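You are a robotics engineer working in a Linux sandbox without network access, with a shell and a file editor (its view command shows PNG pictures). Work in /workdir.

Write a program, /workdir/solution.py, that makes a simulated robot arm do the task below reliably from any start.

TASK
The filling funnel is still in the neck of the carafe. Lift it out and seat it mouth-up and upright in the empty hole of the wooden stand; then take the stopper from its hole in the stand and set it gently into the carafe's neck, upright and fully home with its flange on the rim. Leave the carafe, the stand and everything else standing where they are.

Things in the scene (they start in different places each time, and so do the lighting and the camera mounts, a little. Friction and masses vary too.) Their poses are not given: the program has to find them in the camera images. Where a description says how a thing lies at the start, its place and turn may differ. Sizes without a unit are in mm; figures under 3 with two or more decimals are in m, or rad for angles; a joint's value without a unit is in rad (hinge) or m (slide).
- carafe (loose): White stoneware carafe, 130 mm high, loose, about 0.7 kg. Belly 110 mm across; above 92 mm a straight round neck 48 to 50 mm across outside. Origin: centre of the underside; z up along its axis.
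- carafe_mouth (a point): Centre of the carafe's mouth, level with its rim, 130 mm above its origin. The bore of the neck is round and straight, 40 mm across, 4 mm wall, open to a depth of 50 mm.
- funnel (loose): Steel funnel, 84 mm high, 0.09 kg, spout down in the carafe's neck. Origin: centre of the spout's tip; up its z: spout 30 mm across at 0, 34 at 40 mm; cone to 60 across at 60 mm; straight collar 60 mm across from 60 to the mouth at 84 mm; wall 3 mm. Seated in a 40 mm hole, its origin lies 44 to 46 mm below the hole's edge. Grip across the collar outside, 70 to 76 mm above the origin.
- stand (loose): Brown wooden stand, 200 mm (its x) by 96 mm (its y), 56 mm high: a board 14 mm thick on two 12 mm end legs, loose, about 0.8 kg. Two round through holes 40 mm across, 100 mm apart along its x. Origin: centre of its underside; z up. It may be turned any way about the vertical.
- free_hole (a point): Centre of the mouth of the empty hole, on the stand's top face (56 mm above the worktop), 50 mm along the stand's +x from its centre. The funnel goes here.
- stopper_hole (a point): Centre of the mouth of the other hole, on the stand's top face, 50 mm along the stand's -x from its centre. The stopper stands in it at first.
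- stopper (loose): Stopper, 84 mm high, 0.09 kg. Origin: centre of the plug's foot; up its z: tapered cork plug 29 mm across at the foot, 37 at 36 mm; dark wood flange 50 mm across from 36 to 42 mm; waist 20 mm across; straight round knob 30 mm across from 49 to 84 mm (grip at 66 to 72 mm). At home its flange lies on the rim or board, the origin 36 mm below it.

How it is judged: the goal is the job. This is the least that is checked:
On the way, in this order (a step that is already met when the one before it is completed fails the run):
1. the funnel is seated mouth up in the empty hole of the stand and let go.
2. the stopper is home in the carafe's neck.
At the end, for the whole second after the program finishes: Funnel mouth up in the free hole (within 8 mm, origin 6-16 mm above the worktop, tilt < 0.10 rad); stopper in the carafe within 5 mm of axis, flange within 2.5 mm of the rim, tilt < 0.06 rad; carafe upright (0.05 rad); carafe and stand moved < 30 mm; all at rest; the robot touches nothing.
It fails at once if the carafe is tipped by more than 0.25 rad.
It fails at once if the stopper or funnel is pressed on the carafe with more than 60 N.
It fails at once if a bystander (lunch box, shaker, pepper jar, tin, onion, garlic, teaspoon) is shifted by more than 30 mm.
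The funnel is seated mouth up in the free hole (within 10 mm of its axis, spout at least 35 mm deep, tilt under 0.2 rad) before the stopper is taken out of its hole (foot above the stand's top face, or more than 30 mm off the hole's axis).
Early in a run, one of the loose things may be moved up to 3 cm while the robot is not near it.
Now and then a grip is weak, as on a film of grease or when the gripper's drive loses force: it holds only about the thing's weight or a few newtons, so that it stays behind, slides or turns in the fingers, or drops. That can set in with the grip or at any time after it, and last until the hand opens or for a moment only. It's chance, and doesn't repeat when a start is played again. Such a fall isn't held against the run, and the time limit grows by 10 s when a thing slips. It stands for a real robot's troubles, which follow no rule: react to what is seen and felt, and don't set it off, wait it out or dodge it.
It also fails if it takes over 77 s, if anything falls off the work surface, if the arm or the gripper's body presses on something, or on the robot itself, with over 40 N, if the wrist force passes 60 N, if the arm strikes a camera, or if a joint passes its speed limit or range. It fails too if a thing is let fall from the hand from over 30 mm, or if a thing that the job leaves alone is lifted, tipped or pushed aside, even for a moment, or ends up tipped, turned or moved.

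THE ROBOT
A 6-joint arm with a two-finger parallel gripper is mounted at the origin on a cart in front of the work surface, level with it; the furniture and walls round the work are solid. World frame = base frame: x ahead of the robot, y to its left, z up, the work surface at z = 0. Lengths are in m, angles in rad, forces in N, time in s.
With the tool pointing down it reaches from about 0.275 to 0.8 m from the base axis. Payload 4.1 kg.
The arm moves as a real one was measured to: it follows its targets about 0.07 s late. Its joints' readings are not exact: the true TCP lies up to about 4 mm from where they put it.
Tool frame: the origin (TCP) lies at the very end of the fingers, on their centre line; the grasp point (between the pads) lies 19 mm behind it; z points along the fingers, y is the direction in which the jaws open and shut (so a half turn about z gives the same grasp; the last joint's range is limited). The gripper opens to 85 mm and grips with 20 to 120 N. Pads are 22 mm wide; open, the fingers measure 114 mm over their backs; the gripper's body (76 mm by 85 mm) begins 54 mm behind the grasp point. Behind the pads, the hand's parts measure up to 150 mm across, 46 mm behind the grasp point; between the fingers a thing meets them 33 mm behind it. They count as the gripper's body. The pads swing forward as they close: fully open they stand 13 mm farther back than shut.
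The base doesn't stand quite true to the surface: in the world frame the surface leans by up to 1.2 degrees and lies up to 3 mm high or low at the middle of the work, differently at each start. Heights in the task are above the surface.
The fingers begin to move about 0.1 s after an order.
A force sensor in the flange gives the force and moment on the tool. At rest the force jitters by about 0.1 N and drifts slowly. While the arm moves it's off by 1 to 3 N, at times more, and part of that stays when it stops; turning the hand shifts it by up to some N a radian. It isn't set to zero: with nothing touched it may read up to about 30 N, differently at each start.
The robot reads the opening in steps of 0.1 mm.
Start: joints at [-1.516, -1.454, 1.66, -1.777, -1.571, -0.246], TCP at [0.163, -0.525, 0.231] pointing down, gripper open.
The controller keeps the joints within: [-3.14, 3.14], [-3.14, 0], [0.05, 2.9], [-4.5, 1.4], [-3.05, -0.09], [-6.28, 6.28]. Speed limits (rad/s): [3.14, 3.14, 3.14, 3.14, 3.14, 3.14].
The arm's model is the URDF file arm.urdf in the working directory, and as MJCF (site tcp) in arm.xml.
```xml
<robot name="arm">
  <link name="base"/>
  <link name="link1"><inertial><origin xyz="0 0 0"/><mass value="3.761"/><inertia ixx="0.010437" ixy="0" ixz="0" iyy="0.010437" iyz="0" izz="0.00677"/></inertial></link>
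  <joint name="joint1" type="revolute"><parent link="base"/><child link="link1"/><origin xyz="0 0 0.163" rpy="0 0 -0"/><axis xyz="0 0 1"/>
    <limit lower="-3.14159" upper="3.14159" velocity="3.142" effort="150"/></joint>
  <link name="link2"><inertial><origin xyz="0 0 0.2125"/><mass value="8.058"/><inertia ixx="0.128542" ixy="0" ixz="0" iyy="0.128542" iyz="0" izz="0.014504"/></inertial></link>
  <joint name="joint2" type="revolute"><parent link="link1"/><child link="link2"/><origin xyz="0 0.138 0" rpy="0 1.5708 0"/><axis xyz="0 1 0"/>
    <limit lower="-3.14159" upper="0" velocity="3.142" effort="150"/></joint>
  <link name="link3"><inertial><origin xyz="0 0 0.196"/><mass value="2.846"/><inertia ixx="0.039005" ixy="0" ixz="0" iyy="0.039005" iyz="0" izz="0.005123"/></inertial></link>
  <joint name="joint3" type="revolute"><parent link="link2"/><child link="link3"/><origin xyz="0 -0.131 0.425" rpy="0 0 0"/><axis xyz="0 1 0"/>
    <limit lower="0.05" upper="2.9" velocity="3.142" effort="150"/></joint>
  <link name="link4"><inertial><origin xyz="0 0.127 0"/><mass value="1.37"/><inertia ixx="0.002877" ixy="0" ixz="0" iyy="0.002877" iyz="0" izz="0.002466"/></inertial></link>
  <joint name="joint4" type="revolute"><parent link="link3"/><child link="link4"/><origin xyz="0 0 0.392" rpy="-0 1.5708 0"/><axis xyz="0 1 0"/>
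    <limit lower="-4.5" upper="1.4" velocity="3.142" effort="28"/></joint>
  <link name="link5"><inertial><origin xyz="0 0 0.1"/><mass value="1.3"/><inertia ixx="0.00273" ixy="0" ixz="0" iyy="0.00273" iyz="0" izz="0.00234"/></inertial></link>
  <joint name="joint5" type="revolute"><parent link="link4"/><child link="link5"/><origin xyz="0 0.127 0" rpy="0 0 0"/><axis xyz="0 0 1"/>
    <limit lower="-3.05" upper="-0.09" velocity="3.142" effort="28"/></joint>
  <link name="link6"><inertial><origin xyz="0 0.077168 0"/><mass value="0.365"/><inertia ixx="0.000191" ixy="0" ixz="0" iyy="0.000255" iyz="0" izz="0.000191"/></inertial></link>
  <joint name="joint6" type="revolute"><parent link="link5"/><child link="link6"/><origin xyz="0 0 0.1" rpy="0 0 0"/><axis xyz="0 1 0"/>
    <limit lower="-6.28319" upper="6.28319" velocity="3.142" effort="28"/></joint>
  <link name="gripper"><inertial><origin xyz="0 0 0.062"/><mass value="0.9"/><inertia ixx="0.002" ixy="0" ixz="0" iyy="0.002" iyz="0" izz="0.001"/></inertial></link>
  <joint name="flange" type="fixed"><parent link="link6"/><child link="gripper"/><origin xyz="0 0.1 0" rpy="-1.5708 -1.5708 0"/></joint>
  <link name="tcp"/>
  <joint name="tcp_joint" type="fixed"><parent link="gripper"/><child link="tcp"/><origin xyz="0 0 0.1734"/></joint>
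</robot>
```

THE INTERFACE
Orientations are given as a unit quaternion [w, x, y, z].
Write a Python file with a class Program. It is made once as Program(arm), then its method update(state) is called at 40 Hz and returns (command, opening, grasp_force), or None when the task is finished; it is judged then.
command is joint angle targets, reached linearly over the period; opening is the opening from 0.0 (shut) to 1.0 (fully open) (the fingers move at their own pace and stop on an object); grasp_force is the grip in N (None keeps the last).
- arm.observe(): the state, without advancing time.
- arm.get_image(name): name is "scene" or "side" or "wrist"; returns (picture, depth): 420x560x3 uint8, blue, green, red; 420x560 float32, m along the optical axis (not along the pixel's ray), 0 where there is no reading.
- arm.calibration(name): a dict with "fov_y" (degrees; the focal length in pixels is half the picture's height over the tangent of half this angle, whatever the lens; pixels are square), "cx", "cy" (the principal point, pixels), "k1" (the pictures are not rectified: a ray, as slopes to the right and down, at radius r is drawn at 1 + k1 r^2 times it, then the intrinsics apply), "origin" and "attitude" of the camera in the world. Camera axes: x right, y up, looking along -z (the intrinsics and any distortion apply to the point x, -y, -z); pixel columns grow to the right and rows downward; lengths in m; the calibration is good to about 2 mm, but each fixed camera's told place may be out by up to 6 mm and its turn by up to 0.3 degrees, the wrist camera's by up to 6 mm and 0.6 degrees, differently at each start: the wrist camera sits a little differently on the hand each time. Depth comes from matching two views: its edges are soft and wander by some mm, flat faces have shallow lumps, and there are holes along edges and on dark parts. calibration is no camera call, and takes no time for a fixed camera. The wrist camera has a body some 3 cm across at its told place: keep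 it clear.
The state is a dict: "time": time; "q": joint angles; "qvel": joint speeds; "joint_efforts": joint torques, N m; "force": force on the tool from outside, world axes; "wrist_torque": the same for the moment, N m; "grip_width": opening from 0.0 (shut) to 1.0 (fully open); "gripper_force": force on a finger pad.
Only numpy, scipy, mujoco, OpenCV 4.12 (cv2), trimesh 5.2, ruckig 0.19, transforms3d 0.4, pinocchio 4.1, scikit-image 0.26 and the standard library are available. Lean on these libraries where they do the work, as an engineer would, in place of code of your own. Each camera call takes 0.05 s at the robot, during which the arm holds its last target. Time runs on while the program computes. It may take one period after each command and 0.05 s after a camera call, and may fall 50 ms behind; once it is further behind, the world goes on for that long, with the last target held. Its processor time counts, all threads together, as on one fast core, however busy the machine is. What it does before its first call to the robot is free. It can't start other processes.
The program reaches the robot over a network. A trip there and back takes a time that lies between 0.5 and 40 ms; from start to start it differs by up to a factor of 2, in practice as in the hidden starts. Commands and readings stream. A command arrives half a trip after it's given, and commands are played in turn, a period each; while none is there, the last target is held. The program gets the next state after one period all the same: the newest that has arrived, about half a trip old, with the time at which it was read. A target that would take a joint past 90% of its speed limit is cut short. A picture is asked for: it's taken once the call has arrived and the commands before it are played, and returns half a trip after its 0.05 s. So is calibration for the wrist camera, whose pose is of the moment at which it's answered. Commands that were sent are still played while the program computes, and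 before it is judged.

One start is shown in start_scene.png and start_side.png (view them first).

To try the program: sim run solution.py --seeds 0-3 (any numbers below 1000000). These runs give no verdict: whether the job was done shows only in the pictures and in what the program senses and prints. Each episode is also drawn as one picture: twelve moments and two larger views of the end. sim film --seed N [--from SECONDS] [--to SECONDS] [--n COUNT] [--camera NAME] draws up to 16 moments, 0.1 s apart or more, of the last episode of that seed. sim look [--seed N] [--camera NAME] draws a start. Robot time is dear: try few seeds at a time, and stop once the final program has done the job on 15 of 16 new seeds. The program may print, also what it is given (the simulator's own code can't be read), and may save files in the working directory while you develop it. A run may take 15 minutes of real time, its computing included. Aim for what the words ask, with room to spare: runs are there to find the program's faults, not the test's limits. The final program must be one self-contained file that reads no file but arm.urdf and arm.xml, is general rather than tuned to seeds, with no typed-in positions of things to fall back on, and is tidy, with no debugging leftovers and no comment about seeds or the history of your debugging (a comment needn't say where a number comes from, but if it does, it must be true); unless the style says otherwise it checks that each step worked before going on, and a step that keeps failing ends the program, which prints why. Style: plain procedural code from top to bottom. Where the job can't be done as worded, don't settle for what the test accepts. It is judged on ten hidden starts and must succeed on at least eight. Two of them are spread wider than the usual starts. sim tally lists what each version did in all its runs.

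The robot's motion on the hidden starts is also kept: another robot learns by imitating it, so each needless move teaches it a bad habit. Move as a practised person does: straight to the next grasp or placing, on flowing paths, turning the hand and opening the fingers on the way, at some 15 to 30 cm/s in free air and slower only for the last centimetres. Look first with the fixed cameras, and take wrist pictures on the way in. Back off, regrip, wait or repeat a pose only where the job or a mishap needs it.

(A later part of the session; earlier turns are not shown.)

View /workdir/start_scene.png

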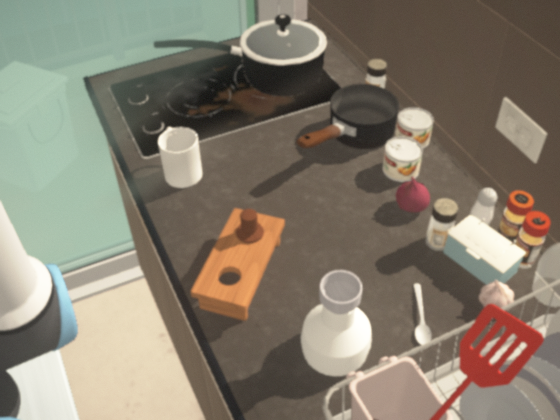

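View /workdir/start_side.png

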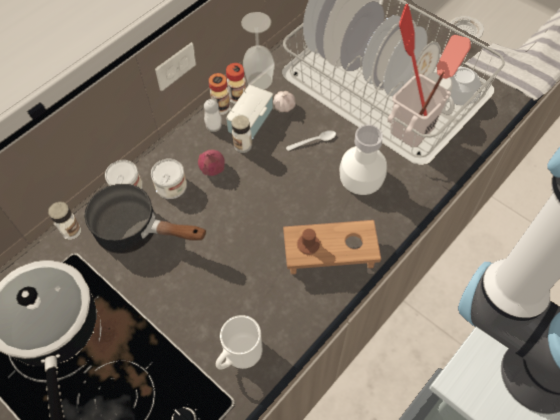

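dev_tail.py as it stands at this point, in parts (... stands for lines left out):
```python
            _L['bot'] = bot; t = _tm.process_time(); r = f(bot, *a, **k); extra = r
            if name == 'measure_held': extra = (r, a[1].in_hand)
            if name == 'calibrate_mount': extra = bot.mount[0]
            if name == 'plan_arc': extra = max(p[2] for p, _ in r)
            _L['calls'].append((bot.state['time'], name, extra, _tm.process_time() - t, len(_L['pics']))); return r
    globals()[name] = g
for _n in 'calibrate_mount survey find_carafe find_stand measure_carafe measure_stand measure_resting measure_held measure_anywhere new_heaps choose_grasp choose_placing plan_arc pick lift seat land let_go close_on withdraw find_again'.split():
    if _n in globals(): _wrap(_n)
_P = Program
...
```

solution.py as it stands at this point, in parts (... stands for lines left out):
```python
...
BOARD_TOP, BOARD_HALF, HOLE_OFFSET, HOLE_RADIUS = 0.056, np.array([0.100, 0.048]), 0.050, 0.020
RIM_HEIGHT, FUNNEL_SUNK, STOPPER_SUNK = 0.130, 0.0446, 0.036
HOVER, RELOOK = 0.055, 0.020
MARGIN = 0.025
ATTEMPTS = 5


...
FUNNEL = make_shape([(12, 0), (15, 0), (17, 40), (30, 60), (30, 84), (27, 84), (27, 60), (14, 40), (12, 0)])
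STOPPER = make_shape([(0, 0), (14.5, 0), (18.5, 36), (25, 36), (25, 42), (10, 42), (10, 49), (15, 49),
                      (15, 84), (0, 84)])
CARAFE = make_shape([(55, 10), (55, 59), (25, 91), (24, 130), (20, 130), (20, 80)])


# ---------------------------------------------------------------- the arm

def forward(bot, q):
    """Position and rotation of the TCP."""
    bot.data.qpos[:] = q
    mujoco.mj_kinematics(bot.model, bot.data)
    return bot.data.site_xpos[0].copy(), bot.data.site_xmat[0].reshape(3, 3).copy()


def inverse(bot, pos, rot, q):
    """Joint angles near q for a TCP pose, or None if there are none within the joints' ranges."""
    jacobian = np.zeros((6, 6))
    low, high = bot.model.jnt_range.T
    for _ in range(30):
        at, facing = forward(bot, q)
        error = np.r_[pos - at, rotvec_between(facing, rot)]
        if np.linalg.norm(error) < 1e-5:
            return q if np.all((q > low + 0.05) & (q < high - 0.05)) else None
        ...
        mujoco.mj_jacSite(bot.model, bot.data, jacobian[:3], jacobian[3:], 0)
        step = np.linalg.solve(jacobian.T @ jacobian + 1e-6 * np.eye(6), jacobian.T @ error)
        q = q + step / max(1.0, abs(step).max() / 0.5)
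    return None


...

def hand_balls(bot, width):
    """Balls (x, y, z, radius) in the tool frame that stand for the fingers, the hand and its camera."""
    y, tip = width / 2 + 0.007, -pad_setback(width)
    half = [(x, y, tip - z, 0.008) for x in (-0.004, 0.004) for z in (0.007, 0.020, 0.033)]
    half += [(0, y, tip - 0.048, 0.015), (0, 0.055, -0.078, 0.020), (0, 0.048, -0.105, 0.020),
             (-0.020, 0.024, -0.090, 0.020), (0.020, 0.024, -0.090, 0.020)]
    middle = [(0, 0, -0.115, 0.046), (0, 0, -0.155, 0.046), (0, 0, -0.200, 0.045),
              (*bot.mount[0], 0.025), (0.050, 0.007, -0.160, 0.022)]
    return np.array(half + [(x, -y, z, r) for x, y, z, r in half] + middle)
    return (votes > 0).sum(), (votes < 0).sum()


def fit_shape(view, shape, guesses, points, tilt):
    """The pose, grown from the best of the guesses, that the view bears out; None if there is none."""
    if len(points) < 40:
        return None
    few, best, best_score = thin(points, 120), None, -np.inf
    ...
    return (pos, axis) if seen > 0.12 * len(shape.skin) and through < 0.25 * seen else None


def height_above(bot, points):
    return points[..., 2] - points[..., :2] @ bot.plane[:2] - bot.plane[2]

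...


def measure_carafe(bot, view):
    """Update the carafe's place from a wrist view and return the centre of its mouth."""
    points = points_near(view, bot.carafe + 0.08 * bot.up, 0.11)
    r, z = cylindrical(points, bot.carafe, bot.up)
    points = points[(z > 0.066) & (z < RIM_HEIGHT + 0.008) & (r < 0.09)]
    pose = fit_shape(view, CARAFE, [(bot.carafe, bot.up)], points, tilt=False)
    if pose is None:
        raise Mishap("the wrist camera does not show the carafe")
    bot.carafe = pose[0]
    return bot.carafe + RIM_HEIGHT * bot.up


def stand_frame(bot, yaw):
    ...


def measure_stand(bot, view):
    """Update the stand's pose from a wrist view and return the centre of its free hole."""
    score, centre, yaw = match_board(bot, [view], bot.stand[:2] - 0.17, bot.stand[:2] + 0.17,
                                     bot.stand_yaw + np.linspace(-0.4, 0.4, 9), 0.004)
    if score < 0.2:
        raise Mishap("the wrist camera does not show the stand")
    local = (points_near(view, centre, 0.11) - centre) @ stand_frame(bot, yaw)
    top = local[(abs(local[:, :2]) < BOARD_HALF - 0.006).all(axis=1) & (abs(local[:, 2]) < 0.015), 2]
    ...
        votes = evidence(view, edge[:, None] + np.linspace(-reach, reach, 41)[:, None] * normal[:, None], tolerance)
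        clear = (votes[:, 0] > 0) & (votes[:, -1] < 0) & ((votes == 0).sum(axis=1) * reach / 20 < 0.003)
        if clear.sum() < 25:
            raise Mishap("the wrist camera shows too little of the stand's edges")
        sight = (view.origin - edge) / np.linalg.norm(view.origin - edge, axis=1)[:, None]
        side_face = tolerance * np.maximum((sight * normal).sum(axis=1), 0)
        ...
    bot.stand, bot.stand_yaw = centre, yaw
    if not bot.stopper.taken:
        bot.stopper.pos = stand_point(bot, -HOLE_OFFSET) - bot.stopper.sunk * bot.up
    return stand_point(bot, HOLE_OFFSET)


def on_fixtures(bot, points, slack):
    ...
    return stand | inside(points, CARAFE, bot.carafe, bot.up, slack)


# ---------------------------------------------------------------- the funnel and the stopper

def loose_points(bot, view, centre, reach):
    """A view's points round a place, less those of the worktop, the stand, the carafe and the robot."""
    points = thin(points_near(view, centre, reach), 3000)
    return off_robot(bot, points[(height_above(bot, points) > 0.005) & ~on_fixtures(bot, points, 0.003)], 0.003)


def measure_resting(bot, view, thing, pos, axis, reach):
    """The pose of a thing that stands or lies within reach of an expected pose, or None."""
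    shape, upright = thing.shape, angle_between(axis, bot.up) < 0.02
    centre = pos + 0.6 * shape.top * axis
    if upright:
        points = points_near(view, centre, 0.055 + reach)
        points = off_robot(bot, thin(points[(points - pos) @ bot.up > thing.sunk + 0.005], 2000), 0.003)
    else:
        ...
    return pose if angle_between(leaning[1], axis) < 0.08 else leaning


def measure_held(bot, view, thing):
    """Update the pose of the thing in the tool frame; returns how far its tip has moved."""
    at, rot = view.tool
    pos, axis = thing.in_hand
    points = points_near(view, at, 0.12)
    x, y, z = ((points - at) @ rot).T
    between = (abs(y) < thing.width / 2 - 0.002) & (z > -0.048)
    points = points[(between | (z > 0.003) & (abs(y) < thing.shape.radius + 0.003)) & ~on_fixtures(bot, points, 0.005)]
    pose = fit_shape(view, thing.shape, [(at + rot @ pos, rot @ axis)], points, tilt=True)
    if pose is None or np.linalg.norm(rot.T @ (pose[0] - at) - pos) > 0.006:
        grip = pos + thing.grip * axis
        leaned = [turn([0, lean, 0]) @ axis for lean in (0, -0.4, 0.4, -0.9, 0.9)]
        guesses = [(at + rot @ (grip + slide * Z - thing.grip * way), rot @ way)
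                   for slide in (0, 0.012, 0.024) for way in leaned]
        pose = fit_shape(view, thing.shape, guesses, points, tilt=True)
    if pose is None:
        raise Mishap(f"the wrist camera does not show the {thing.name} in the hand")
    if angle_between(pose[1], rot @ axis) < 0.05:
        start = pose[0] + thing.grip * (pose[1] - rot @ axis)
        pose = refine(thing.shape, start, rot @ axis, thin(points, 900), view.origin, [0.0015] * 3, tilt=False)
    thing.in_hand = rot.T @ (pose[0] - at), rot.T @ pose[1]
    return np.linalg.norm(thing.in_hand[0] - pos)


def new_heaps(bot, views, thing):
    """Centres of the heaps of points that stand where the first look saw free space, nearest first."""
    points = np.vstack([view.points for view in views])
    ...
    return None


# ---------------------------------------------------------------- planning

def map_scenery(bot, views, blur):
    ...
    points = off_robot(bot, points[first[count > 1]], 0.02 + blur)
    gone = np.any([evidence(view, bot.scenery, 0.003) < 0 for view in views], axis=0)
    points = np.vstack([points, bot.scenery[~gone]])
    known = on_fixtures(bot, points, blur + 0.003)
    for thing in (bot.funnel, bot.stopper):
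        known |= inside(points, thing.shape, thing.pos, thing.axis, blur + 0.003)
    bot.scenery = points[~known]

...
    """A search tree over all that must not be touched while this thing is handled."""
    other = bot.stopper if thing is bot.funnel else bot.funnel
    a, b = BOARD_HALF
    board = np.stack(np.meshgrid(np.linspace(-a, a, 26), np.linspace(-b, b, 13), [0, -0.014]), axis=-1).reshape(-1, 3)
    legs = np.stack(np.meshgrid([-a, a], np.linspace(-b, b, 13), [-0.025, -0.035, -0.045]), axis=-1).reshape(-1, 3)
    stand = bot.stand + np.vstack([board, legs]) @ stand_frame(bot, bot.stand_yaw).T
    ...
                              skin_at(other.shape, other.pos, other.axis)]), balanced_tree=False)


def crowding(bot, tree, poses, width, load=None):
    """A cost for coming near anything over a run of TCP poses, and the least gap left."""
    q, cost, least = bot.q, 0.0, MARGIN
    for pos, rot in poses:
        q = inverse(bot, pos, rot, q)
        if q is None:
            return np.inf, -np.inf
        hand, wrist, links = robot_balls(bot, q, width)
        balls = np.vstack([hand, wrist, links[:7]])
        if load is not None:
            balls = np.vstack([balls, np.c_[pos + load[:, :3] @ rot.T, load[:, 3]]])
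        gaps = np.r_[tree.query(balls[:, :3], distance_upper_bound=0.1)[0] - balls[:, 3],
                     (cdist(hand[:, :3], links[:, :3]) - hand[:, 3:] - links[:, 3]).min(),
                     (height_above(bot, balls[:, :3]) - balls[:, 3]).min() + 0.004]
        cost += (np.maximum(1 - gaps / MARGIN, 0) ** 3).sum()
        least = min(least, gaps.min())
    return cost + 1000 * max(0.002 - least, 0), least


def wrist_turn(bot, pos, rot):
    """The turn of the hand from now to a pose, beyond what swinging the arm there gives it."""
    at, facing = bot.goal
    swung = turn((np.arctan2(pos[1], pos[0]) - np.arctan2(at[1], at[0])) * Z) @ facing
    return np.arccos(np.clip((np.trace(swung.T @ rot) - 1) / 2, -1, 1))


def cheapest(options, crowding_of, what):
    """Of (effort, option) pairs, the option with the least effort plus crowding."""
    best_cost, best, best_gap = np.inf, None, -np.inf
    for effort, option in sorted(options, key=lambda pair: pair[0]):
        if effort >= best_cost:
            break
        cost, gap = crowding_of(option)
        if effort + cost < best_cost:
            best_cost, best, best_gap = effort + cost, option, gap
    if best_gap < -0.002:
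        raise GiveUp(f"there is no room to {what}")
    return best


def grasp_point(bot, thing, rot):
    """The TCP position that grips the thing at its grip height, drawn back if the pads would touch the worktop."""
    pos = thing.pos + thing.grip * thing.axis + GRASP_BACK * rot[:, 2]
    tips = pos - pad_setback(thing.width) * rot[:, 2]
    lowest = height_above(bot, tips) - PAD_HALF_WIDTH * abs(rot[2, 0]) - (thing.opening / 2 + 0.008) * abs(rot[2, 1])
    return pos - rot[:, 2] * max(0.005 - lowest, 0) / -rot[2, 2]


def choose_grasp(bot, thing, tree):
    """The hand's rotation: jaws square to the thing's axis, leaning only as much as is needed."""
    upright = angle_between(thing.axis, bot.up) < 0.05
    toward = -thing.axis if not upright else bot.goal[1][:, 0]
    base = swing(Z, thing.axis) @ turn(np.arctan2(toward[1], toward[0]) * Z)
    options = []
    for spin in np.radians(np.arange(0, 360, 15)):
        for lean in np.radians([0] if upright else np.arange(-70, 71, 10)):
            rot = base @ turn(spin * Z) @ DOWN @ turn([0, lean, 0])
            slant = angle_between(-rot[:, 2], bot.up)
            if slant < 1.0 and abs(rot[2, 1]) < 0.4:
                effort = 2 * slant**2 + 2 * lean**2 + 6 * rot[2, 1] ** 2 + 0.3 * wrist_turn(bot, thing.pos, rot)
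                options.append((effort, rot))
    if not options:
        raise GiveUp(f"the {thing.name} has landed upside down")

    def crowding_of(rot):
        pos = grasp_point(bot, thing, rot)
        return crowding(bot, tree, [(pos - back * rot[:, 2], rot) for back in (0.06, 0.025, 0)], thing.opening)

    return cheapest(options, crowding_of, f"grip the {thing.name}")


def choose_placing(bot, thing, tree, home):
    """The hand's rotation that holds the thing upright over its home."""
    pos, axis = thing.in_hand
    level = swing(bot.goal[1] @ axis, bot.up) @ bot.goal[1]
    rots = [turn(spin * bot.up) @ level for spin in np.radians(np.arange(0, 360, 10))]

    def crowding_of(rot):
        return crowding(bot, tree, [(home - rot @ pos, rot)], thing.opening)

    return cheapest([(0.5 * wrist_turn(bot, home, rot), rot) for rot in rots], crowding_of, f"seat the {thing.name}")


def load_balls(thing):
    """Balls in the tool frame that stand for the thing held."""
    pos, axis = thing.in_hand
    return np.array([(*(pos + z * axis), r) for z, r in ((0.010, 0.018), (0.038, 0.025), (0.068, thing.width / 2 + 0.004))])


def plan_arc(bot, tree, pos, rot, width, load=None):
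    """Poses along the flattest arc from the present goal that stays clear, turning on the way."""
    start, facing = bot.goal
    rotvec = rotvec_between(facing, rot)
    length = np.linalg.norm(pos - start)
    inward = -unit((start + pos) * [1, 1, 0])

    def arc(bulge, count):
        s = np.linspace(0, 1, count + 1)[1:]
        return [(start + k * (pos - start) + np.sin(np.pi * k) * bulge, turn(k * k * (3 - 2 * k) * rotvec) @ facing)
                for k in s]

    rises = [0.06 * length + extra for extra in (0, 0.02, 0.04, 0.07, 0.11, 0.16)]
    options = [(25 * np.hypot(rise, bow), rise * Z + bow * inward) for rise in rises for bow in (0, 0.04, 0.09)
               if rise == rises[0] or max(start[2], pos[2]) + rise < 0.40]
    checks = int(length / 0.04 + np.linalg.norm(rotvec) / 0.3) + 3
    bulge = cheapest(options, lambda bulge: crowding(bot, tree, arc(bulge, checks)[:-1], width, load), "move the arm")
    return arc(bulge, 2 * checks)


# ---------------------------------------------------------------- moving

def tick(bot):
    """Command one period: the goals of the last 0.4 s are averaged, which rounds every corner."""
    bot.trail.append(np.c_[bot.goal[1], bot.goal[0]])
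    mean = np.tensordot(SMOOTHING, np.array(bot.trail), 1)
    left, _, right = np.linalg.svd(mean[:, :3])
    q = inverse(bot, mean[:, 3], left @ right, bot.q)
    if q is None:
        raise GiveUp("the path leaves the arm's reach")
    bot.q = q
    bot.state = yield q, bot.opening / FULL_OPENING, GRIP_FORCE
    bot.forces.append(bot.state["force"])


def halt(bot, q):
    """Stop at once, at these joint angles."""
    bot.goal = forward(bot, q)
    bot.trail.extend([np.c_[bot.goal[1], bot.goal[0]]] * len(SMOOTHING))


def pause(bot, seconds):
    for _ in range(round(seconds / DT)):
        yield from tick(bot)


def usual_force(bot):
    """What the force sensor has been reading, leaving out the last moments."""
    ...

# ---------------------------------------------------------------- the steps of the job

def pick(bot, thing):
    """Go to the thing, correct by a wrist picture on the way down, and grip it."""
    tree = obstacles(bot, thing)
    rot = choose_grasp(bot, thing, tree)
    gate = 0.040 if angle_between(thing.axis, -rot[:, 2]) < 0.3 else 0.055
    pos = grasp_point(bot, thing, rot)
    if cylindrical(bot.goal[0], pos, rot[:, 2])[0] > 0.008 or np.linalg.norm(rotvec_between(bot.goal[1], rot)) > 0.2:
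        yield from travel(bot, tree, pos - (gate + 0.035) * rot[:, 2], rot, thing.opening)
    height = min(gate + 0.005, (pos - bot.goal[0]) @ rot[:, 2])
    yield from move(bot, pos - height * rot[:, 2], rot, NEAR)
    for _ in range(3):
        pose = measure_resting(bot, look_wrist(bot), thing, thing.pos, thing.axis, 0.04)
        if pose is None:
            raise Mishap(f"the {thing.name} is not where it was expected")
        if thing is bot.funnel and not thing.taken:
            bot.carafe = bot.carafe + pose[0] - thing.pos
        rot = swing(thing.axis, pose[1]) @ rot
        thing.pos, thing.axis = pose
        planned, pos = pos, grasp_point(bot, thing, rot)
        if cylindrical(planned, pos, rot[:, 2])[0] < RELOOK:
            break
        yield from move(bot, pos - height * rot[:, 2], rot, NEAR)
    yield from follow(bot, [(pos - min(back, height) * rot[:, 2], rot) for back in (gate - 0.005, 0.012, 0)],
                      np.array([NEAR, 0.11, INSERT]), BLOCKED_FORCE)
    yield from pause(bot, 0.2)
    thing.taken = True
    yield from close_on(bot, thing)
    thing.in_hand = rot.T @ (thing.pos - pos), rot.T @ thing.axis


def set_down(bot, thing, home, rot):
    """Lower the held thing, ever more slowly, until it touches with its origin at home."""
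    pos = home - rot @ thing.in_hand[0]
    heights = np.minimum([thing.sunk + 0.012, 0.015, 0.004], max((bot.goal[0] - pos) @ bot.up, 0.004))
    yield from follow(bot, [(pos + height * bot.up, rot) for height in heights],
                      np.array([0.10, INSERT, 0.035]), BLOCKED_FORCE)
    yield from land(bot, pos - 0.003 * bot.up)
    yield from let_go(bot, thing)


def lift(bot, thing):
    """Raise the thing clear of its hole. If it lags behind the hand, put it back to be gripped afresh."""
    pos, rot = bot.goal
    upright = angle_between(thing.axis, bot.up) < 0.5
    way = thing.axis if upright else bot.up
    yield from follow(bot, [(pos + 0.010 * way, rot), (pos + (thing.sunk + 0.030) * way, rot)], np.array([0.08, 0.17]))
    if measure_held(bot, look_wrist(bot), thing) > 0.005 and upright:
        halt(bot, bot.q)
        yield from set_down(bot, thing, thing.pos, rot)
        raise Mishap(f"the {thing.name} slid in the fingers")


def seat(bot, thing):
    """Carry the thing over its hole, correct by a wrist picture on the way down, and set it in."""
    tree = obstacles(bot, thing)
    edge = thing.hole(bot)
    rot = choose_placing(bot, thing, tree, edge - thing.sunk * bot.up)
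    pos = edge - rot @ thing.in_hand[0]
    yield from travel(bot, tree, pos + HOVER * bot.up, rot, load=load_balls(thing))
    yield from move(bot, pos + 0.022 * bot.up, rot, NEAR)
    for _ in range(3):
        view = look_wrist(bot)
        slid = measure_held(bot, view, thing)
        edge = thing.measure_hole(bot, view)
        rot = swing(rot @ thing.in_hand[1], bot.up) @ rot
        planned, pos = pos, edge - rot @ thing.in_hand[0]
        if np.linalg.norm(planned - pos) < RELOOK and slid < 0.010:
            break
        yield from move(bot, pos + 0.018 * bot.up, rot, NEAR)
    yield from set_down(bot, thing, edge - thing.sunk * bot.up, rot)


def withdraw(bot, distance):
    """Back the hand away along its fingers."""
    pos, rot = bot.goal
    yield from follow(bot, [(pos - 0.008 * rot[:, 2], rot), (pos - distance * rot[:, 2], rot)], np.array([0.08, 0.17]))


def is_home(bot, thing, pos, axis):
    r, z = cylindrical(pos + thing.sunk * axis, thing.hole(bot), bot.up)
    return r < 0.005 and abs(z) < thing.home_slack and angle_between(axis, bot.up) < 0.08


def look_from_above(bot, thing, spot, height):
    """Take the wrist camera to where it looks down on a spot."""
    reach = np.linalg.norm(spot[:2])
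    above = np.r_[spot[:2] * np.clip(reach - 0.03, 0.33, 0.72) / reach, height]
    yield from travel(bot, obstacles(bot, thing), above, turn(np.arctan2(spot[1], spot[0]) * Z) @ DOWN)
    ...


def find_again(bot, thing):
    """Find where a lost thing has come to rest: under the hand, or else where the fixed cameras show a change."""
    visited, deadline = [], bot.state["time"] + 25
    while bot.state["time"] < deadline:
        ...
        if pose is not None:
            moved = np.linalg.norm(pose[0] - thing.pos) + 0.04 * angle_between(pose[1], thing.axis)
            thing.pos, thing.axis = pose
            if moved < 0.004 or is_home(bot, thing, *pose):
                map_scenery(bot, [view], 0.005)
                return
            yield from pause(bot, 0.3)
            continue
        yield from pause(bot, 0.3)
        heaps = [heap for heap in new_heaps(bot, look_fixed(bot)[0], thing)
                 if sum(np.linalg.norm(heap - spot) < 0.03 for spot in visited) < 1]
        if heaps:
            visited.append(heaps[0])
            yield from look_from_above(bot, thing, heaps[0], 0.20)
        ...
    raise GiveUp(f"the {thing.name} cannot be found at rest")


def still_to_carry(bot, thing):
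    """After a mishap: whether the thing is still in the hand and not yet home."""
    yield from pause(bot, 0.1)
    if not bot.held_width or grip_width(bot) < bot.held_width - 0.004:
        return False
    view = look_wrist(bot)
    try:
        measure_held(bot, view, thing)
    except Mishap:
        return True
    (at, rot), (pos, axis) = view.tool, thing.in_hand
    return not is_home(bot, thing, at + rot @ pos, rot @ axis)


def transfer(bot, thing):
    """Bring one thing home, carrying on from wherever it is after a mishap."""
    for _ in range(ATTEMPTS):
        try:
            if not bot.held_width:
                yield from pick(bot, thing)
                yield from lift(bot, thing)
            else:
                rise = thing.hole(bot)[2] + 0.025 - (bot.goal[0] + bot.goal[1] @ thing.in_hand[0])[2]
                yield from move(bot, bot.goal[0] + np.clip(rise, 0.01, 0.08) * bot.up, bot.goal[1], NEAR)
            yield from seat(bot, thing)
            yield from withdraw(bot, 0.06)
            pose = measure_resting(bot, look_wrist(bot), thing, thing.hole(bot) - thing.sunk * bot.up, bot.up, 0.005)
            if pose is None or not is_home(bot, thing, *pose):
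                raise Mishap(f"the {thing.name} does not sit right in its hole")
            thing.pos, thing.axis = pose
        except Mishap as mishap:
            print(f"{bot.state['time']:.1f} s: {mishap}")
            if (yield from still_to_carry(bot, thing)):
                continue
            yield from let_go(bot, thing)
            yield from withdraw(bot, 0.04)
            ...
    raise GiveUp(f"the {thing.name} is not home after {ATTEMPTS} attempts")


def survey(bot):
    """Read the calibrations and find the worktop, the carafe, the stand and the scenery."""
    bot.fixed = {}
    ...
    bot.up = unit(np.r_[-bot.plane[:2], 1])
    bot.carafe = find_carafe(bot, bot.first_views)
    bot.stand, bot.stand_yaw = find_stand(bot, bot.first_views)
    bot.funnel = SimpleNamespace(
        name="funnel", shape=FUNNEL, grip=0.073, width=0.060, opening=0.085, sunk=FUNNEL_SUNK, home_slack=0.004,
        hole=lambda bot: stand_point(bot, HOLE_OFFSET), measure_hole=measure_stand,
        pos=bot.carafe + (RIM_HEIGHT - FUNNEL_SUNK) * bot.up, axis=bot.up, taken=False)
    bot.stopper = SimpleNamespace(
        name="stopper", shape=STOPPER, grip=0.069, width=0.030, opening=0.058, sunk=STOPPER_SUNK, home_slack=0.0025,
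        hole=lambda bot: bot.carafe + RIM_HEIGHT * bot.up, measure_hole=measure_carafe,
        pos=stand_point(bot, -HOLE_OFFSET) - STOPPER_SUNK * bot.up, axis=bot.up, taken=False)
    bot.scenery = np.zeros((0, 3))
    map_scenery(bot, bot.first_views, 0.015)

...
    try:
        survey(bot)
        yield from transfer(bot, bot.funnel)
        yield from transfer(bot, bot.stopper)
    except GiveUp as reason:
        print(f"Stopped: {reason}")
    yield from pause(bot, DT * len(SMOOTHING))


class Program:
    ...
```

```bash
cd /workdir; cp solution.py v1.py; python - <<'E'
s=open('solution.py').read()
def rep(a,b):
    global s
    assert s.count(a)>=1,a
    s=s.replace(a,b)
def block(a,b,new):
    global s
    i=s.index(a);j=s.index(b,i);s=s[:i]+new+s[j:]

rep("MARGIN = 0.025\n","MARGIN, LEAST_GAP, MOST_SLANT = 0.025, 0.003, 1.0\n")
block("    y, tip = width / 2 + 0.007","    middle = [",'''    y, tip = width / 2, -pad_setback(width)
    half = [(x, y + 0.004, tip - z, 0.006) for x in (-0.007, 0.007) for z in (0.004, 0.014, 0.024, 0.034)]
    half += [(0, y + 0.009, tip - 0.022, 0.008), (0, y + 0.007, tip - 0.046, 0.015),
             (0, 0.056, -0.078, 0.020), (0, 0.048, -0.105, 0.020)]
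    half += [ball for x in (-1, 1) for ball in ((0.010 * x, y, tip - 0.058, 0.012), (0.020 * x, 0.024, -0.090, 0.020))]
''')
block("def fit_shape","def height_above",'''def fit_shape(view, shape, guesses, points, tilt, share=0.0):
    """The pose, grown from the best of the guesses, that the view bears out; None if there is none.

    At least the given share of the points must lie on the shape.
    """
    if len(points) < 40:
        return None
    few, best, best_score = thin(points, 120), None, -np.inf
    for pos, axis in guesses:
        pos, axis, support = refine(shape, pos, axis, few, view.origin, (0.015, 0.010, 0.006, 0.004, 0.003), tilt)
        seen, through = agreement(view, shape, pos, axis)
        if (seen - through) * support > best_score:
            best, best_score = (pos, axis), (seen - through) * support
    many = thin(points, 900)
    pos, axis, support = refine(shape, *best, many, view.origin, [0.003] * 3 + [0.0015] * 7, tilt)
    seen, through = agreement(view, shape, pos, axis)
    borne_out = seen > 0.08 * len(shape.skin) and through < 0.2 * seen and support > share * len(many)
    return (pos, axis) if borne_out else None


def guesses_round(pos, axis, reach):
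    """A pose, and the same pose shifted six ways over the worktop."""
    ring = [0.6 * reach * np.array([np.cos(a), np.sin(a), 0]) for a in np.arange(6) * np.pi / 3]
    return [(pos + shift, axis) for shift in [np.zeros(3)] + ring]


''')
rep('''"""Update the carafe's place from a wrist view and return the centre of its mouth."""''','''"""Update the carafe's place from a wrist view; False if the view does not show it."""''')
rep('''    pose = fit_shape(view, CARAFE, [(bot.carafe, bot.up)], points, tilt=False)
    if pose is None:
        raise Mishap("the wrist camera does not show the carafe")
    bot.carafe = pose[0]
    return bot.carafe + RIM_HEIGHT * bot.up
''','''    pose = fit_shape(view, CARAFE, guesses_round(bot.carafe, bot.up, 0.035), points, tilt=False)
    if pose is not None:
        bot.carafe = pose[0]
    return pose is not None
''')
rep('''"""Update the stand's pose from a wrist view and return the centre of its free hole."""''','''"""Update the stand's pose from the board's edges in a wrist view; False if too little of them shows."""''')
rep('''        raise Mishap("the wrist camera does not show the stand")''',"        return False")
rep('''            raise Mishap("the wrist camera shows too little of the stand's edges")''',"            return False")
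rep("    return stand_point(bot, HOLE_OFFSET)\n","    return True\n")
block("def loose_points","def measure_held",'''def loose_points(bot, points, thing):
    """Those points that may belong to a displaced thing: over a hole, or where the first look saw free space."""
    height = height_above(bot, points)
    points = points[(height > 0.008) & (height < 0.22) & (np.hypot(*points[:, :2].T) < 0.95)]
    before = np.array([evidence(view, points, 0.014) for view in bot.first_views])
    keep = before.sum(axis=0) < 0
    for hole in (bot.carafe + RIM_HEIGHT * bot.up, stand_point(bot, -HOLE_OFFSET)):
        keep |= np.linalg.norm(points - hole - 0.02 * bot.up, axis=1) < 0.05
    other = bot.stopper if thing is bot.funnel else bot.funnel
    points = points[keep]
    points = points[~on_fixtures(bot, points, 0.004) & ~inside(points, other.shape, other.pos, other.axis, 0.008)]
    return off_robot(bot, points, 0.005)


def measure_resting(bot, view, thing, pos, axis, reach):
    """The pose of a thing that stands or lies within reach of an expected pose, or None."""
    shape = thing.shape
    points = points_near(view, pos + 0.6 * shape.top * axis, 0.055 + reach)
    if angle_between(axis, bot.up) > 0.02:
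        points = loose_points(bot, thin(points, 4000), thing)
        return fit_shape(view, shape, guesses_round(pos, axis, reach), points, tilt=True, share=0.25)
    points = off_robot(bot, thin(points[(points - pos) @ bot.up > thing.sunk + 0.005], 2000), 0.003)
    pose = fit_shape(view, shape, guesses_round(pos, axis, reach), points, tilt=False)
    if pose is None:
        return None
    leaning = refine(shape, *pose, thin(points, 600), view.origin, [0.003] * 3 + [0.0015] * 5, tilt=True)[:2]
    return pose if angle_between(leaning[1], axis) < 0.08 else leaning


''')
block("def new_heaps","# ---------------------------------------------------------------- planning",'''def find_heaps(bot, points):
    """Centres of the few densest heaps among some points, the nearest to the hand first."""
    points = np.unique(np.rint(points / 0.005), axis=0) * 0.005
    heaps = []
    while len(points) and len(heaps) < 4:
        counts = cKDTree(points).query_ball_point(points, 0.03, return_length=True)
        if counts.max() < 20:
            break
        heap = np.linalg.norm(points - points[counts.argmax()], axis=1) < 0.06
        heaps.append(points[heap].mean(axis=0))
        points = points[~heap]
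    return sorted(heaps, key=lambda heap: np.linalg.norm((heap - bot.goal[0])[:2]))


def measure_anywhere(bot, view, thing):
    """The pose of a thing wherever a wrist view shows it: where it was, in its hole, or fallen. Else None."""
    for pos, axis in ((thing.pos, thing.axis), (home_of(bot, thing), bot.up)):
        pose = measure_resting(bot, view, thing, pos, axis, 0.01)
        if pose is not None:
            return pose
    ways = [bot.up, -bot.up] + [turn(heading * Z) @ [np.cos(rise), 0, np.sin(rise)] for rise in (-0.25, 0.25, 0.9)
                                for heading in np.arange(10) * np.pi / 5]
    loose = loose_points(bot, view.points, thing)
    for heap in find_heaps(bot, loose):
        middle = heap + 0.010 * unit(heap - view.origin)
        points = loose[np.linalg.norm(loose - heap, axis=1) < 0.06]
        pose = fit_shape(view, thing.shape, [(middle - 0.048 * way, way) for way in ways], points, tilt=True, share=0.3)
        if pose is not None:
            return pose
    return None


''')
rep('''# ---------------------------------------------------------------- the funnel and the stopper

''','''# ---------------------------------------------------------------- the funnel and the stopper

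def home_of(bot, thing):
    """Where the thing's origin lies when it sits in the hole it is meant for."""
    edge = stand_point(bot, HOLE_OFFSET) if thing is bot.funnel else bot.carafe + RIM_HEIGHT * bot.up
    return edge - thing.sunk * bot.up


def is_home(bot, thing, pos, axis):
    r, z = cylindrical(pos + thing.sunk * (axis - bot.up), home_of(bot, thing), bot.up)
    return r < 0.005 and abs(z) < thing.home_slack and angle_between(axis, bot.up) < 0.08


''')
block("def is_home(bot, thing, pos, axis):\n    r, z = cylindrical(pos + thing.sunk * axis","def look_from_above","")
rep('''    known = on_fixtures(bot, points, blur + 0.003)
''','''    r, z = cylindrical(points, bot.carafe, bot.up)
    known = on_fixtures(bot, points, blur + 0.003) | (r < 0.065) & (z > 0.06)
''')
rep("thing.pos, thing.axis, blur + 0.003)","thing.pos, thing.axis, 1.5 * blur)")
rep("np.linspace(-a, a, 26), np.linspace(-b, b, 13), [0, -0.014]","np.linspace(-a, a, 41), np.linspace(-b, b, 20), [0, -0.014]")
block("def crowding","def wrist_turn",'''def crowding(bot, tree, poses, width, load=None):
    """A cost for coming near anything over a run of TCP poses; infinite if they touch or are out of reach."""
    q, cost = bot.q, 0.0
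    for pos, rot in poses:
        q = inverse(bot, pos, rot, q)
        if q is None or q[2] < 0.25:
            return np.inf
        hand, wrist, links = robot_balls(bot, q, width)
        balls = np.vstack([hand, wrist, links[:7]])
        gaps = np.r_[tree.query(balls[:, :3], distance_upper_bound=0.1)[0] - balls[:, 3],
                     (cdist(hand[:, :3], links[:, :3]) - hand[:, 3:] - links[:, 3]).min(),
                     (height_above(bot, balls[:, :3]) - balls[:, 3]).min() + LEAST_GAP]
        if gaps.min() < LEAST_GAP:
            return np.inf
        cost += 0.5 * (np.maximum(1 - gaps / MARGIN, 0) ** 3).sum()
        if load is not None:
            gaps = tree.query(pos + load @ rot.T, distance_upper_bound=MARGIN)[0]
            cost += (np.maximum(1 - gaps / MARGIN, 0) ** 2).sum() + 10 * (gaps < 0.006).sum()
    return cost


''')
block("def cheapest","def plan_arc",'''def cheapest(options, crowding_of, what):
    """Of (effort, option) pairs, the option with the least effort plus crowding."""
    best_cost, best = np.inf, None
    for effort, option in sorted(options, key=lambda pair: pair[0]):
        if effort >= best_cost:
            break
        cost = effort + crowding_of(option)
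        if cost < best_cost:
            best_cost, best = cost, option
    if best is None:
        raise GiveUp(f"there is no room to {what}")
    return best


def grasp_point(bot, pos, axis, grip, rot):
    """The TCP position for a grip on a thing so posed, drawn back if the pads would touch the worktop."""
    tcp = pos + grip.height * axis + GRASP_BACK * rot[:, 2]
    tips = tcp - pad_setback(grip.width) * rot[:, 2]
    lowest = height_above(bot, tips) - PAD_HALF_WIDTH * abs(rot[2, 0]) - (grip.opening / 2 + 0.008) * abs(rot[2, 1])
    return tcp - rot[:, 2] * max(0.005 - lowest, 0) / -rot[2, 2]


def choose_grasp(bot, thing, tree):
    """The grip and the hand's rotation: jaws square to the thing's axis, leaning only as much as is needed."""
    upright = angle_between(thing.axis, bot.up) < 0.05
    toward = bot.goal[1][:, 0] if abs(thing.axis @ bot.up) > 0.99 else thing.axis
    base = swing(Z, thing.axis) @ turn(np.arctan2(toward[1], toward[0]) * Z)
    options = []
    for grip in thing.grips[:1] if upright else thing.grips[1:]:
        for spin in np.radians(np.arange(0, 360, 15)):
            for lean in np.radians(grip.leans):
                rot = base @ turn(spin * Z) @ DOWN @ turn([0, -lean, 0])
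                slant = angle_between(-rot[:, 2], bot.up)
                if slant < MOST_SLANT and abs(rot[2, 1]) < 0.3:
                    effort = 2 * lean**2 if grip.final else 20
                    effort += 2 * slant**2 + 6 * rot[2, 1] ** 2 + 0.3 * wrist_turn(bot, thing.pos, rot)
                    options.append((effort, (grip, rot)))

    def crowding_of(option):
        grip, rot = option
        pos = grasp_point(bot, thing.pos, thing.axis, grip, rot)
        return crowding(bot, tree, [(pos - back * rot[:, 2], rot) for back in (0, 0.015, 0.03, 0.055, 0.09)], grip.opening)

    return cheapest(options, crowding_of, f"grip the {thing.name}")


def load_points(thing):
    """Points in the tool frame that stand for the thing held."""
    return skin_at(thing.shape, *thing.in_hand)[::5]


def choose_lift(bot, thing, tree):
    """The direction in which a fallen thing comes free: upwards, or aslant from under a neighbour."""
    pos, rot = bot.goal
    ways = [(0, bot.up)] + [(1, unit(bot.up + turn(a * Z)[:, 0])) for a in np.arange(8) * np.pi / 4]

    def crowding_of(way):
        poses = [(pos + far * way, rot) for far in (0.012, 0.025, 0.045, 0.07)]
        return crowding(bot, tree, poses, thing.grip.width, load_points(thing))

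    return cheapest(ways, crowding_of, f"lift the {thing.name}")


def choose_seating(bot, thing, tree):
    """The hand's rotation that holds the thing upright in its hole."""
    home, (pos, axis) = home_of(bot, thing), thing.in_hand
    level = swing(bot.goal[1] @ axis, bot.up) @ bot.goal[1]
    rots = [turn(spin * bot.up) @ level for spin in np.radians(np.arange(0, 360, 10))]

    def crowding_of(rot):
        poses = [(home + height * bot.up - rot @ pos, rot) for height in (0, 0.04, thing.sunk + HOVER)]
        return crowding(bot, tree, poses, thing.grip.opening)

    return cheapest([(0.5 * wrist_turn(bot, home, rot), rot) for rot in rots], crowding_of, f"seat the {thing.name}")


def choose_laying(bot, thing, tree):
    """A pose for the thing on its side, on a clear patch with room for its proper grip, and the hand's rotation."""
    places = np.stack(np.meshgrid(np.arange(0.30, 0.78, 0.025), np.arange(-0.45, 0.45, 0.025)), axis=-1).reshape(-1, 2)
    spots = on_surface(bot, places, 0)
    rims = spots[:, None] + 0.08 * np.array([turn(a * Z)[:, 0] for a in np.arange(8) * np.pi / 4])
    supported = np.all([evidence(view, rims, 0.03) >= 0 for view in bot.first_views], axis=(0, 2))
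    spots = spots[supported & (np.hypot(*places.T) > 0.35)]
    room = np.minimum(tree.query(spots + 0.03 * Z)[0], 0.11)
    awkward = 60 * (0.11 - room) + 3 * np.linalg.norm(spots - bot.goal[0], axis=1)
    pos, axis = thing.in_hand
    options = []
    for i in np.argsort(awkward)[:8]:
        for heading in np.arange(12) * np.pi / 6:
            lying = turn(heading * Z) @ turn([0, np.pi / 2 - thing.rest_angle, 0])
            origin = spots[i] - 0.05 * lying[:, 2]
            origin = origin - height_above(bot, skin_at(thing.shape, origin, lying[:, 2])).min() * Z + 0.001 * Z
            for facing in (lying, lying @ turn(np.pi * Z)):
                rot = facing @ DOWN @ swing(axis, -Z)
                if angle_between(-rot[:, 2], bot.up) < MOST_SLANT + 0.1:
                    options.append((awkward[i] + 0.5 * wrist_turn(bot, origin, rot), (origin, lying, rot)))

    def crowding_of(option):
        origin, lying, rot = option
        regrip = lying @ turn(np.pi * Z) @ DOWN @ turn([0, -0.8, 0])
        poses = [(origin + height * bot.up - rot @ pos, rot) for height in (0, 0.06)]
        poses.append((grasp_point(bot, origin, lying[:, 2], thing.grips[1], regrip), regrip))
        return crowding(bot, tree, poses, thing.grips[1].opening)

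    origin, lying, rot = cheapest(options, crowding_of, f"lay the {thing.name} down")
    return origin, lying[:, 2], rot


''')
rep("rises = [0.06 * length + extra","rises = [0.06 * length + 0.15 * abs(pos[2] - start[2]) + extra")
block("def pick","def withdraw",'''def pick(bot, thing):
    """Go to the thing, correct by a wrist picture on the way down, and grip it."""
    tree = obstacles(bot, thing)
    thing.grip, rot = choose_grasp(bot, thing, tree)
    gate = 0.040 if angle_between(thing.axis, -rot[:, 2]) < 0.3 else 0.055
    pos = grasp_point(bot, thing.pos, thing.axis, thing.grip, rot)
    if cylindrical(bot.goal[0], pos, rot[:, 2])[0] > 0.008 or np.linalg.norm(rotvec_between(bot.goal[1], rot)) > 0.2:
        yield from travel(bot, tree, pos - (gate + 0.035) * rot[:, 2], rot, thing.grip.opening)
    bot.opening = thing.grip.opening
    height = min(gate + 0.005, (pos - bot.goal[0]) @ rot[:, 2])
    yield from move(bot, pos - height * rot[:, 2], rot, NEAR)
    for _ in range(3):
        pose = measure_resting(bot, look_wrist(bot), thing, thing.pos, thing.axis, 0.015 if thing.taken else 0.04)
        if pose is None:
            raise Mishap(f"the {thing.name} is not where it was expected")
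        if thing is bot.funnel and not thing.taken:
            bot.carafe = bot.carafe + pose[0] - thing.pos
        rot = swing(thing.axis, pose[1]) @ rot
        thing.pos, thing.axis = pose
        planned, pos = pos, grasp_point(bot, *pose, thing.grip, rot)
        if cylindrical(planned, pos, rot[:, 2])[0] < RELOOK:
            break
        yield from move(bot, pos - height * rot[:, 2], rot, NEAR)
    yield from follow(bot, [(pos - min(back, height) * rot[:, 2], rot) for back in (gate - 0.005, 0.012, 0)],
                      np.array([NEAR, 0.11, INSERT]), BLOCKED_FORCE)
    yield from pause(bot, 0.2)
    thing.taken = True
    yield from close_on(bot, thing)
    thing.in_hand = rot.T @ (thing.pos - pos), rot.T @ thing.axis


def set_down(bot, thing, origin, rot):
    """Lower the held thing, ever more slowly, until it touches with its origin there, and let go."""
    pos = origin - rot @ thing.in_hand[0]
    heights = np.minimum([thing.sunk + 0.012, 0.015, 0.004], max((bot.goal[0] - pos) @ bot.up, 0.004))
    yield from follow(bot, [(pos + height * bot.up, rot) for height in heights],
                      np.array([0.10, INSERT, 0.035]), BLOCKED_FORCE)
    yield from land(bot, pos - 0.003 * bot.up)
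    yield from let_go(bot, thing)


def lift(bot, thing):
    """Raise the thing clear. If it lags behind the hand, put it back to be gripped afresh."""
    pos, rot = bot.goal
    standing = angle_between(thing.axis, bot.up) < 0.3
    way = thing.axis if standing else choose_lift(bot, thing, obstacles(bot, thing))
    yield from follow(bot, [(pos + 0.010 * way, rot), (pos + (thing.sunk + 0.030) * way, rot)], np.array([0.08, 0.17]))
    if measure_held(bot, look_wrist(bot), thing) > 0.005 and standing:
        halt(bot, bot.q)
        yield from set_down(bot, thing, thing.pos, swing(rot @ thing.in_hand[1], thing.axis) @ rot)
        raise Mishap(f"the {thing.name} slid in the fingers")


def seat(bot, thing):
    """Carry the thing over its hole, correct by a wrist picture on the way down, and set it in."""
    tree = obstacles(bot, thing)
    rot = choose_seating(bot, thing, tree)
    pos = home_of(bot, thing) + thing.sunk * bot.up - rot @ thing.in_hand[0]
    yield from travel(bot, tree, pos + HOVER * bot.up, rot, load=load_points(thing))
    yield from move(bot, pos + 0.022 * bot.up, rot, NEAR)
    for _ in range(4):
        view = look_wrist(bot)
        slid = measure_held(bot, view, thing)
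        if not (measure_stand if thing is bot.funnel else measure_carafe)(bot, view):
            yield from move(bot, bot.goal[0] + 0.03 * (bot.up - rot[:, 0] * [1, 1, 0]), rot, NEAR)
            yield from pause(bot, 0.3)
            continue
        rot = swing(rot @ thing.in_hand[1], bot.up) @ rot
        planned, pos = pos, home_of(bot, thing) + thing.sunk * bot.up - rot @ thing.in_hand[0]
        if np.linalg.norm(planned - pos) < RELOOK and slid < 0.010:
            yield from set_down(bot, thing, home_of(bot, thing), rot)
            return
        yield from move(bot, pos + 0.018 * bot.up, rot, NEAR)
    raise Mishap(f"the wrist camera gives no steady view of the {thing.name} and its hole")


def lay_down(bot, thing):
    """Lay a thing that could not be gripped properly on a clear patch."""
    tree = obstacles(bot, thing)
    origin, axis, rot = choose_laying(bot, thing, tree)
    yield from travel(bot, tree, origin + 0.06 * bot.up - rot @ thing.in_hand[0], rot, load=load_points(thing))
    yield from set_down(bot, thing, origin, rot)
    thing.pos, thing.axis = origin, axis


''')
rep('''        heaps = [heap for heap in new_heaps(bot, look_fixed(bot)[0], thing)
                 if sum(np.linalg.norm(heap - spot) < 0.03 for spot in visited) < 1]
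''','''        points = np.vstack([view.points for view in look_fixed(bot)[0]])
        points = loose_points(bot, points[height_above(bot, points) > 0.018], thing)
        heaps = [heap for heap in find_heaps(bot, points) if all(np.linalg.norm(heap - spot) > 0.03 for spot in visited)]
''')
block("def transfer","def survey",'''def transfer(bot, thing):
    """Bring one thing home, carrying on from wherever it is after a mishap."""
    for _ in range(ATTEMPTS):
        try:
            if not bot.held_width:
                yield from pick(bot, thing)
                yield from lift(bot, thing)
            if thing.grip.final:
                yield from seat(bot, thing)
            else:
                yield from lay_down(bot, thing)
            yield from withdraw(bot, 0.06)
            yield from find_again(bot, thing)
        except Mishap as mishap:
            print(f"{bot.state['time']:.1f} s: {mishap}")
            yield from recover(bot, thing)
        if not bot.held_width and is_home(bot, thing, thing.pos, thing.axis):
            print(f"{bot.state['time']:.1f} s: the {thing.name} is home")
            return
    raise GiveUp(f"the {thing.name} is not home after {ATTEMPTS} attempts")


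''')
block("def still_to_carry","def transfer",'''def recover(bot, thing):
    """After a mishap: back off with the thing if it is still held and not yet home, or else open and find it."""
    yield from pause(bot, 0.1)
    if bot.held_width and grip_width(bot) > bot.held_width - 0.004:
        view = look_wrist(bot)
        (at, rot), seen = view.tool, measure_held(bot, view, thing) is not None
        pos, axis = at + rot @ thing.in_hand[0], rot @ thing.in_hand[1]
        if not (seen and is_home(bot, thing, pos, axis)):
            rise = np.clip(home_of(bot, thing)[2] + thing.sunk + 0.025 - pos[2], 0.01, 0.08)
            yield from move(bot, bot.goal[0] + rise * bot.up, bot.goal[1], NEAR)
            return
    yield from let_go(bot, thing)
    yield from withdraw(bot, 0.04)
    yield from find_again(bot, thing)


''')
# mishaps during recovery are handled by the same loop
block("def transfer","def survey",'''def transfer(bot, thing):
    """Bring one thing home, carrying on from wherever it is after a mishap."""
    upset = False
    for _ in range(ATTEMPTS):
        try:
            if upset:
                upset = False
                yield from recover(bot, thing)
            else:
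                yield from attempt(bot, thing)
        except Mishap as mishap:
            print(f"{bot.state['time']:.1f} s: {mishap}")
            upset = True
        if not upset and not bot.held_width and is_home(bot, thing, thing.pos, thing.axis):
            print(f"{bot.state['time']:.1f} s: the {thing.name} is home")
            return
    raise GiveUp(f"the {thing.name} is still not home after repeated attempts")


''')
rep("def recover(bot, thing):",'''def attempt(bot, thing):
    """Pick the thing up unless it is held, put it down, and see how it sits while the hand rises."""
    if not bot.held_width:
        yield from pick(bot, thing)
        yield from lift(bot, thing)
    if thing.grip.final:
        yield from seat(bot, thing)
    else:
        yield from lay_down(bot, thing)
    yield from withdraw(bot, 0.06)
    yield from find_again(bot, thing)


def recover(bot, thing):''')
rep("ATTEMPTS = 5","ATTEMPTS = 10")
rep('''            yield from set_down(bot, thing, home_of(bot, thing), rot)
''','''            yield from set_down(bot, thing, home_of(bot, thing), rot)
            thing.pos, thing.axis = home_of(bot, thing), bot.up
''')
rep('''            if moved < 0.004 or is_home(bot, thing, *pose):
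                map_scenery''','''            if is_home(bot, thing, *pose):
                return
            if moved < 0.004:
                map_scenery''')
rep('''"""Find where a lost thing has come to rest''','''"""Find where a thing has come to rest''')
rep('''"""Update the pose of the thing in the tool frame; returns how far its tip has moved."""''','''"""Update the pose of the thing in the tool frame. Returns how far its tip has moved, or None if it is not seen."""''')
rep('''        raise Mishap(f"the wrist camera does not show the {thing.name} in the hand")''',"        return None")
rep('''    if measure_held(bot, look_wrist(bot), thing) > 0.005 and standing:''','''    if check_held(bot, look_wrist(bot), thing) > 0.005 and standing:''')
rep("        slid = measure_held(bot, view, thing)","        slid = check_held(bot, view, thing)")
rep("def set_down(",'''def check_held(bot, view, thing):
    """How far the thing's tip has moved in the hand; a mishap if it is not there."""
    slid = measure_held(bot, view, thing)
    if slid is None:
        raise Mishap(f"the wrist camera does not show the {thing.name} in the hand")
    return slid


def set_down(''')
rep("thing.width","thing.grip.width");rep("thing.opening","thing.grip.opening")
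rep("grip = pos + thing.grip * axis","grip = pos + thing.grip.height * axis");rep("- thing.grip * way","- thing.grip.height * way");rep("pose[0] + thing.grip * (","pose[0] + thing.grip.height * (")
block("    bot.funnel = SimpleNamespace(","    bot.scenery = np.zeros",'''    bot.funnel = SimpleNamespace(
        name="funnel", shape=FUNNEL, grips=FUNNEL_GRIPS, sunk=FUNNEL_SUNK, home_slack=0.004, rest_angle=0.25,
        pos=bot.carafe + (RIM_HEIGHT - FUNNEL_SUNK) * bot.up, axis=bot.up, taken=False)
    bot.stopper = SimpleNamespace(
        name="stopper", shape=STOPPER, grips=STOPPER_GRIPS, sunk=STOPPER_SUNK, home_slack=0.0025, rest_angle=-0.23,
        pos=stand_point(bot, -HOLE_OFFSET) - STOPPER_SUNK * bot.up, axis=bot.up, taken=False)
''')
rep('''(20, 130), (20, 80)])
''','''(20, 130), (20, 80)])


def make_grips(height, width, opening, end_height, end_width):
    """The ways to grip a thing: upright, fallen, and two makeshift ones that only serve to lay it down.

    A lean is the angle in degrees between the hand and the thing's axis, positive with the thing's tip
    on the camera's side, where the camera can see it enter its hole.
    """
    rows = [(height, width, opening, [0], True),
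            (height, width, width + 0.018, range(-10, 61, 10), True),
            (height, width, width + 0.018, [*range(-110, -29, 10), *range(70, 111, 10)], False),
            (end_height, end_width, end_width + 0.018, [*range(-130, -79, 10), *range(80, 131, 10)], False)]
    return [SimpleNamespace(**dict(zip(("height", "width", "opening", "leans", "final"), row))) for row in rows]


FUNNEL_GRIPS = make_grips(0.073, 0.060, 0.085, 0.020, 0.033)
STOPPER_GRIPS = make_grips(0.069, 0.030, 0.058, 0.015, 0.034)
''')
rep('''        yield from transfer(bot, bot.stopper)
    except GiveUp as reason:
        print(f"Stopped: {reason}")
    yield from pause(bot, DT * len(SMOOTHING))
''','''        yield from transfer(bot, bot.stopper)
        yield from pause(bot, DT * len(SMOOTHING))
    except GiveUp as reason:
        print(f"Stopped: {reason}")
''')
open('solution.py','w').write(s)
E
sed -i "s/new_heaps choose_grasp choose_placing/find_heaps choose_grasp choose_seating choose_laying choose_lift lay_down recover/; s/            if name == 'plan_arc'/            if name == 'choose_grasp': extra = (r[0].height, r[0].final, r[1], r[1].T @ a[0].axis)\n&/" dev_tail.py
cat > replay.py <<'E'
import sys,time
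from show import *
import solution as S
class A:
    def __init__(s,L): s.L=L;s.i=0
    def observe(s): return s.st
    def calibration(s,n): return s.L['cal'][n]
    def get_image(s,n):
        p=s.L['pics'][s.i];assert p['name']==n;s.i+=1;return p['image'],p['depth']
def start(tag):
    L=load(tag);a=A(L);a.st=L['log'][0][0]
    bot=SimpleNamespace(arm=a,model=model,data=mujoco.MjData(model),opening=FULL_OPENING,held_width=0,trail=deque(maxlen=16),forces=deque(maxlen=16),state=a.st,q=a.st['q'])
    halt(bot,bot.q);survey(bot);return bot,L
def at(bot,i):
    p=bot.arm.L['pics'][i];bot.arm.i=i;bot.arm.st=bot.state=p['st'];bot.q=p['st']['q'];halt(bot,bot.q);return look_wrist(bot)
if __name__=='__main__':
  for tag,nm,i in (('440286','funnel',6),('508294','stopper',11),('560178','stopper',11),('598436','funnel',6),('671719','stopper',10),('725585','funnel',6)):
    bot,L=start(tag);th=getattr(bot,nm)
    bot.carafe=measure_resting(bot,at(bot,3),bot.funnel,bot.funnel.pos,bot.up,.04)[0]-.0854*bot.up;bot.funnel.pos=bot.carafe+.0854*bot.up
    if nm=='stopper': measure_stand(bot,at(bot,5));bot.funnel.pos=home_of(bot,bot.funnel)
    v=at(bot,i);t=time.process_time();pose=measure_anywhere(bot,v,th);print(tag,fmt(pose),time.process_time()-t)
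    if pose is None: continue
    th.pos,th.axis=pose;map_scenery(bot,[v],.005);tree=obstacles(bot,th);t=time.process_time()
    try:
        th.grip,rot=choose_grasp(bot,th,tree);print('  ',th.grip.height,th.grip.final,fmt(rot),fmt(rot.T@th.axis),time.process_time()-t)
        pos=grasp_point(bot,*pose,th.grip,rot);th.in_hand=rot.T@(th.pos-pos),rot.T@th.axis;bot.q=inverse(bot,pos,rot,bot.q);halt(bot,bot.q)
        way=choose_lift(bot,th,tree);print('   lift',fmt(way));bot.goal=pos+.07*way,rot;t=time.process_time()
        print('  ',fmt(choose_seating(bot,th,tree) if th.grip.final else choose_laying(bot,th,tree)),time.process_time()-t)
    except GiveUp as e: print('  ',e)
E
python replay.py
```

```text
440286 ([557.9  53.9  16.4] [-347.5  902.6  254.3]) 0.030163633999999995
   0.073 True [ 29.3 -76.2  57.7  20.7 -53.9 -81.6] [-642.8    0.  -766. ] 0.01872173399999988
   lift [ -9.9 -19.3 999.8]
   [ 51.7 -55.9 -64.9 -42.1  49.4 -76.1] 0.014165591000000033
508294 ([616.8  91.   36.4] [ 915.2  333.  -227.1]) 0.031678783999999904
   0.069 False [ 91.5  33.3 -22.7 -21.3  -7.8 -97.4] [1000.    0.    0.] 0.03133208399999998
   lift [   8.8 -711.5  702.6]
   ([ 426.3 -150.    36.6] [ 973.7    0.  -228. ] [ 97.4   0.  -22.8 -22.8  -0.  -97.4]) 0.11579385900000005
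560178 ([687.2 -48.2  32.6] [ 977.   -88.3 -194. ]) 0.03141396499999982
   0.015 False [ 99.   -0.1  14.2  13.7 -25.7 -95.7] [939.7  -0.  342. ] 0.07064981400000003
   lift [-503.6  501.5  703.5]
   ([474.3 -82.8  31.8] [-486.8 -843.2 -228. ] [-49.6 -86.   11.9  -5.9 -10.3 -99.3]) 0.10196601900000002
598436 ([604.8  54.2  19.1] [-47.5 971.8 230.9]) 0.03834050000000011
   0.02 False [ -4.9  99.7   5.8  -0.3   5.8 -99.8] [ 984.8   -0.  -173.6] 0.033895706000000025
   lift [ 493.7 -497.9  713. ]
   ([ 425.8 -192.    19.2] [484.5 839.1 247.4] [ 49.9  86.4   7.5   3.8   6.5 -99.7]) 0.016886372999999733
671719 ([517.6  27.6   8.3] [  23.2 -529.5  848. ]) 0.03000930299999993
   0.015 False [  7.4 -66.2  74.6  28.6 -70.3 -65.1] [ 984.8    0.  -173.6] 0.07678508899999992
   lift [ -6.9 708.7 705.5]
   ([582.8  99.3  36.8] [ 843.2 -486.8 -228. ] [ 79.6 -46.  -39.4 -34.1  19.7 -91.9]) 0.07662120900000025
725585 ([570.4 101.1  14. ] [-287.1 -933.   217.2]) 0.032293474999999905
   0.073 True [ 23.3  75.9  60.8  17.9  58.1 -79.4] [-642.8   -0.  -766. ] 0.018764055000000113
   lift [ -2.1 -18.9 999.8]
   [ -4.   77.7 -62.8   3.6 -62.7 -77.8] 0.014686710999999963
```

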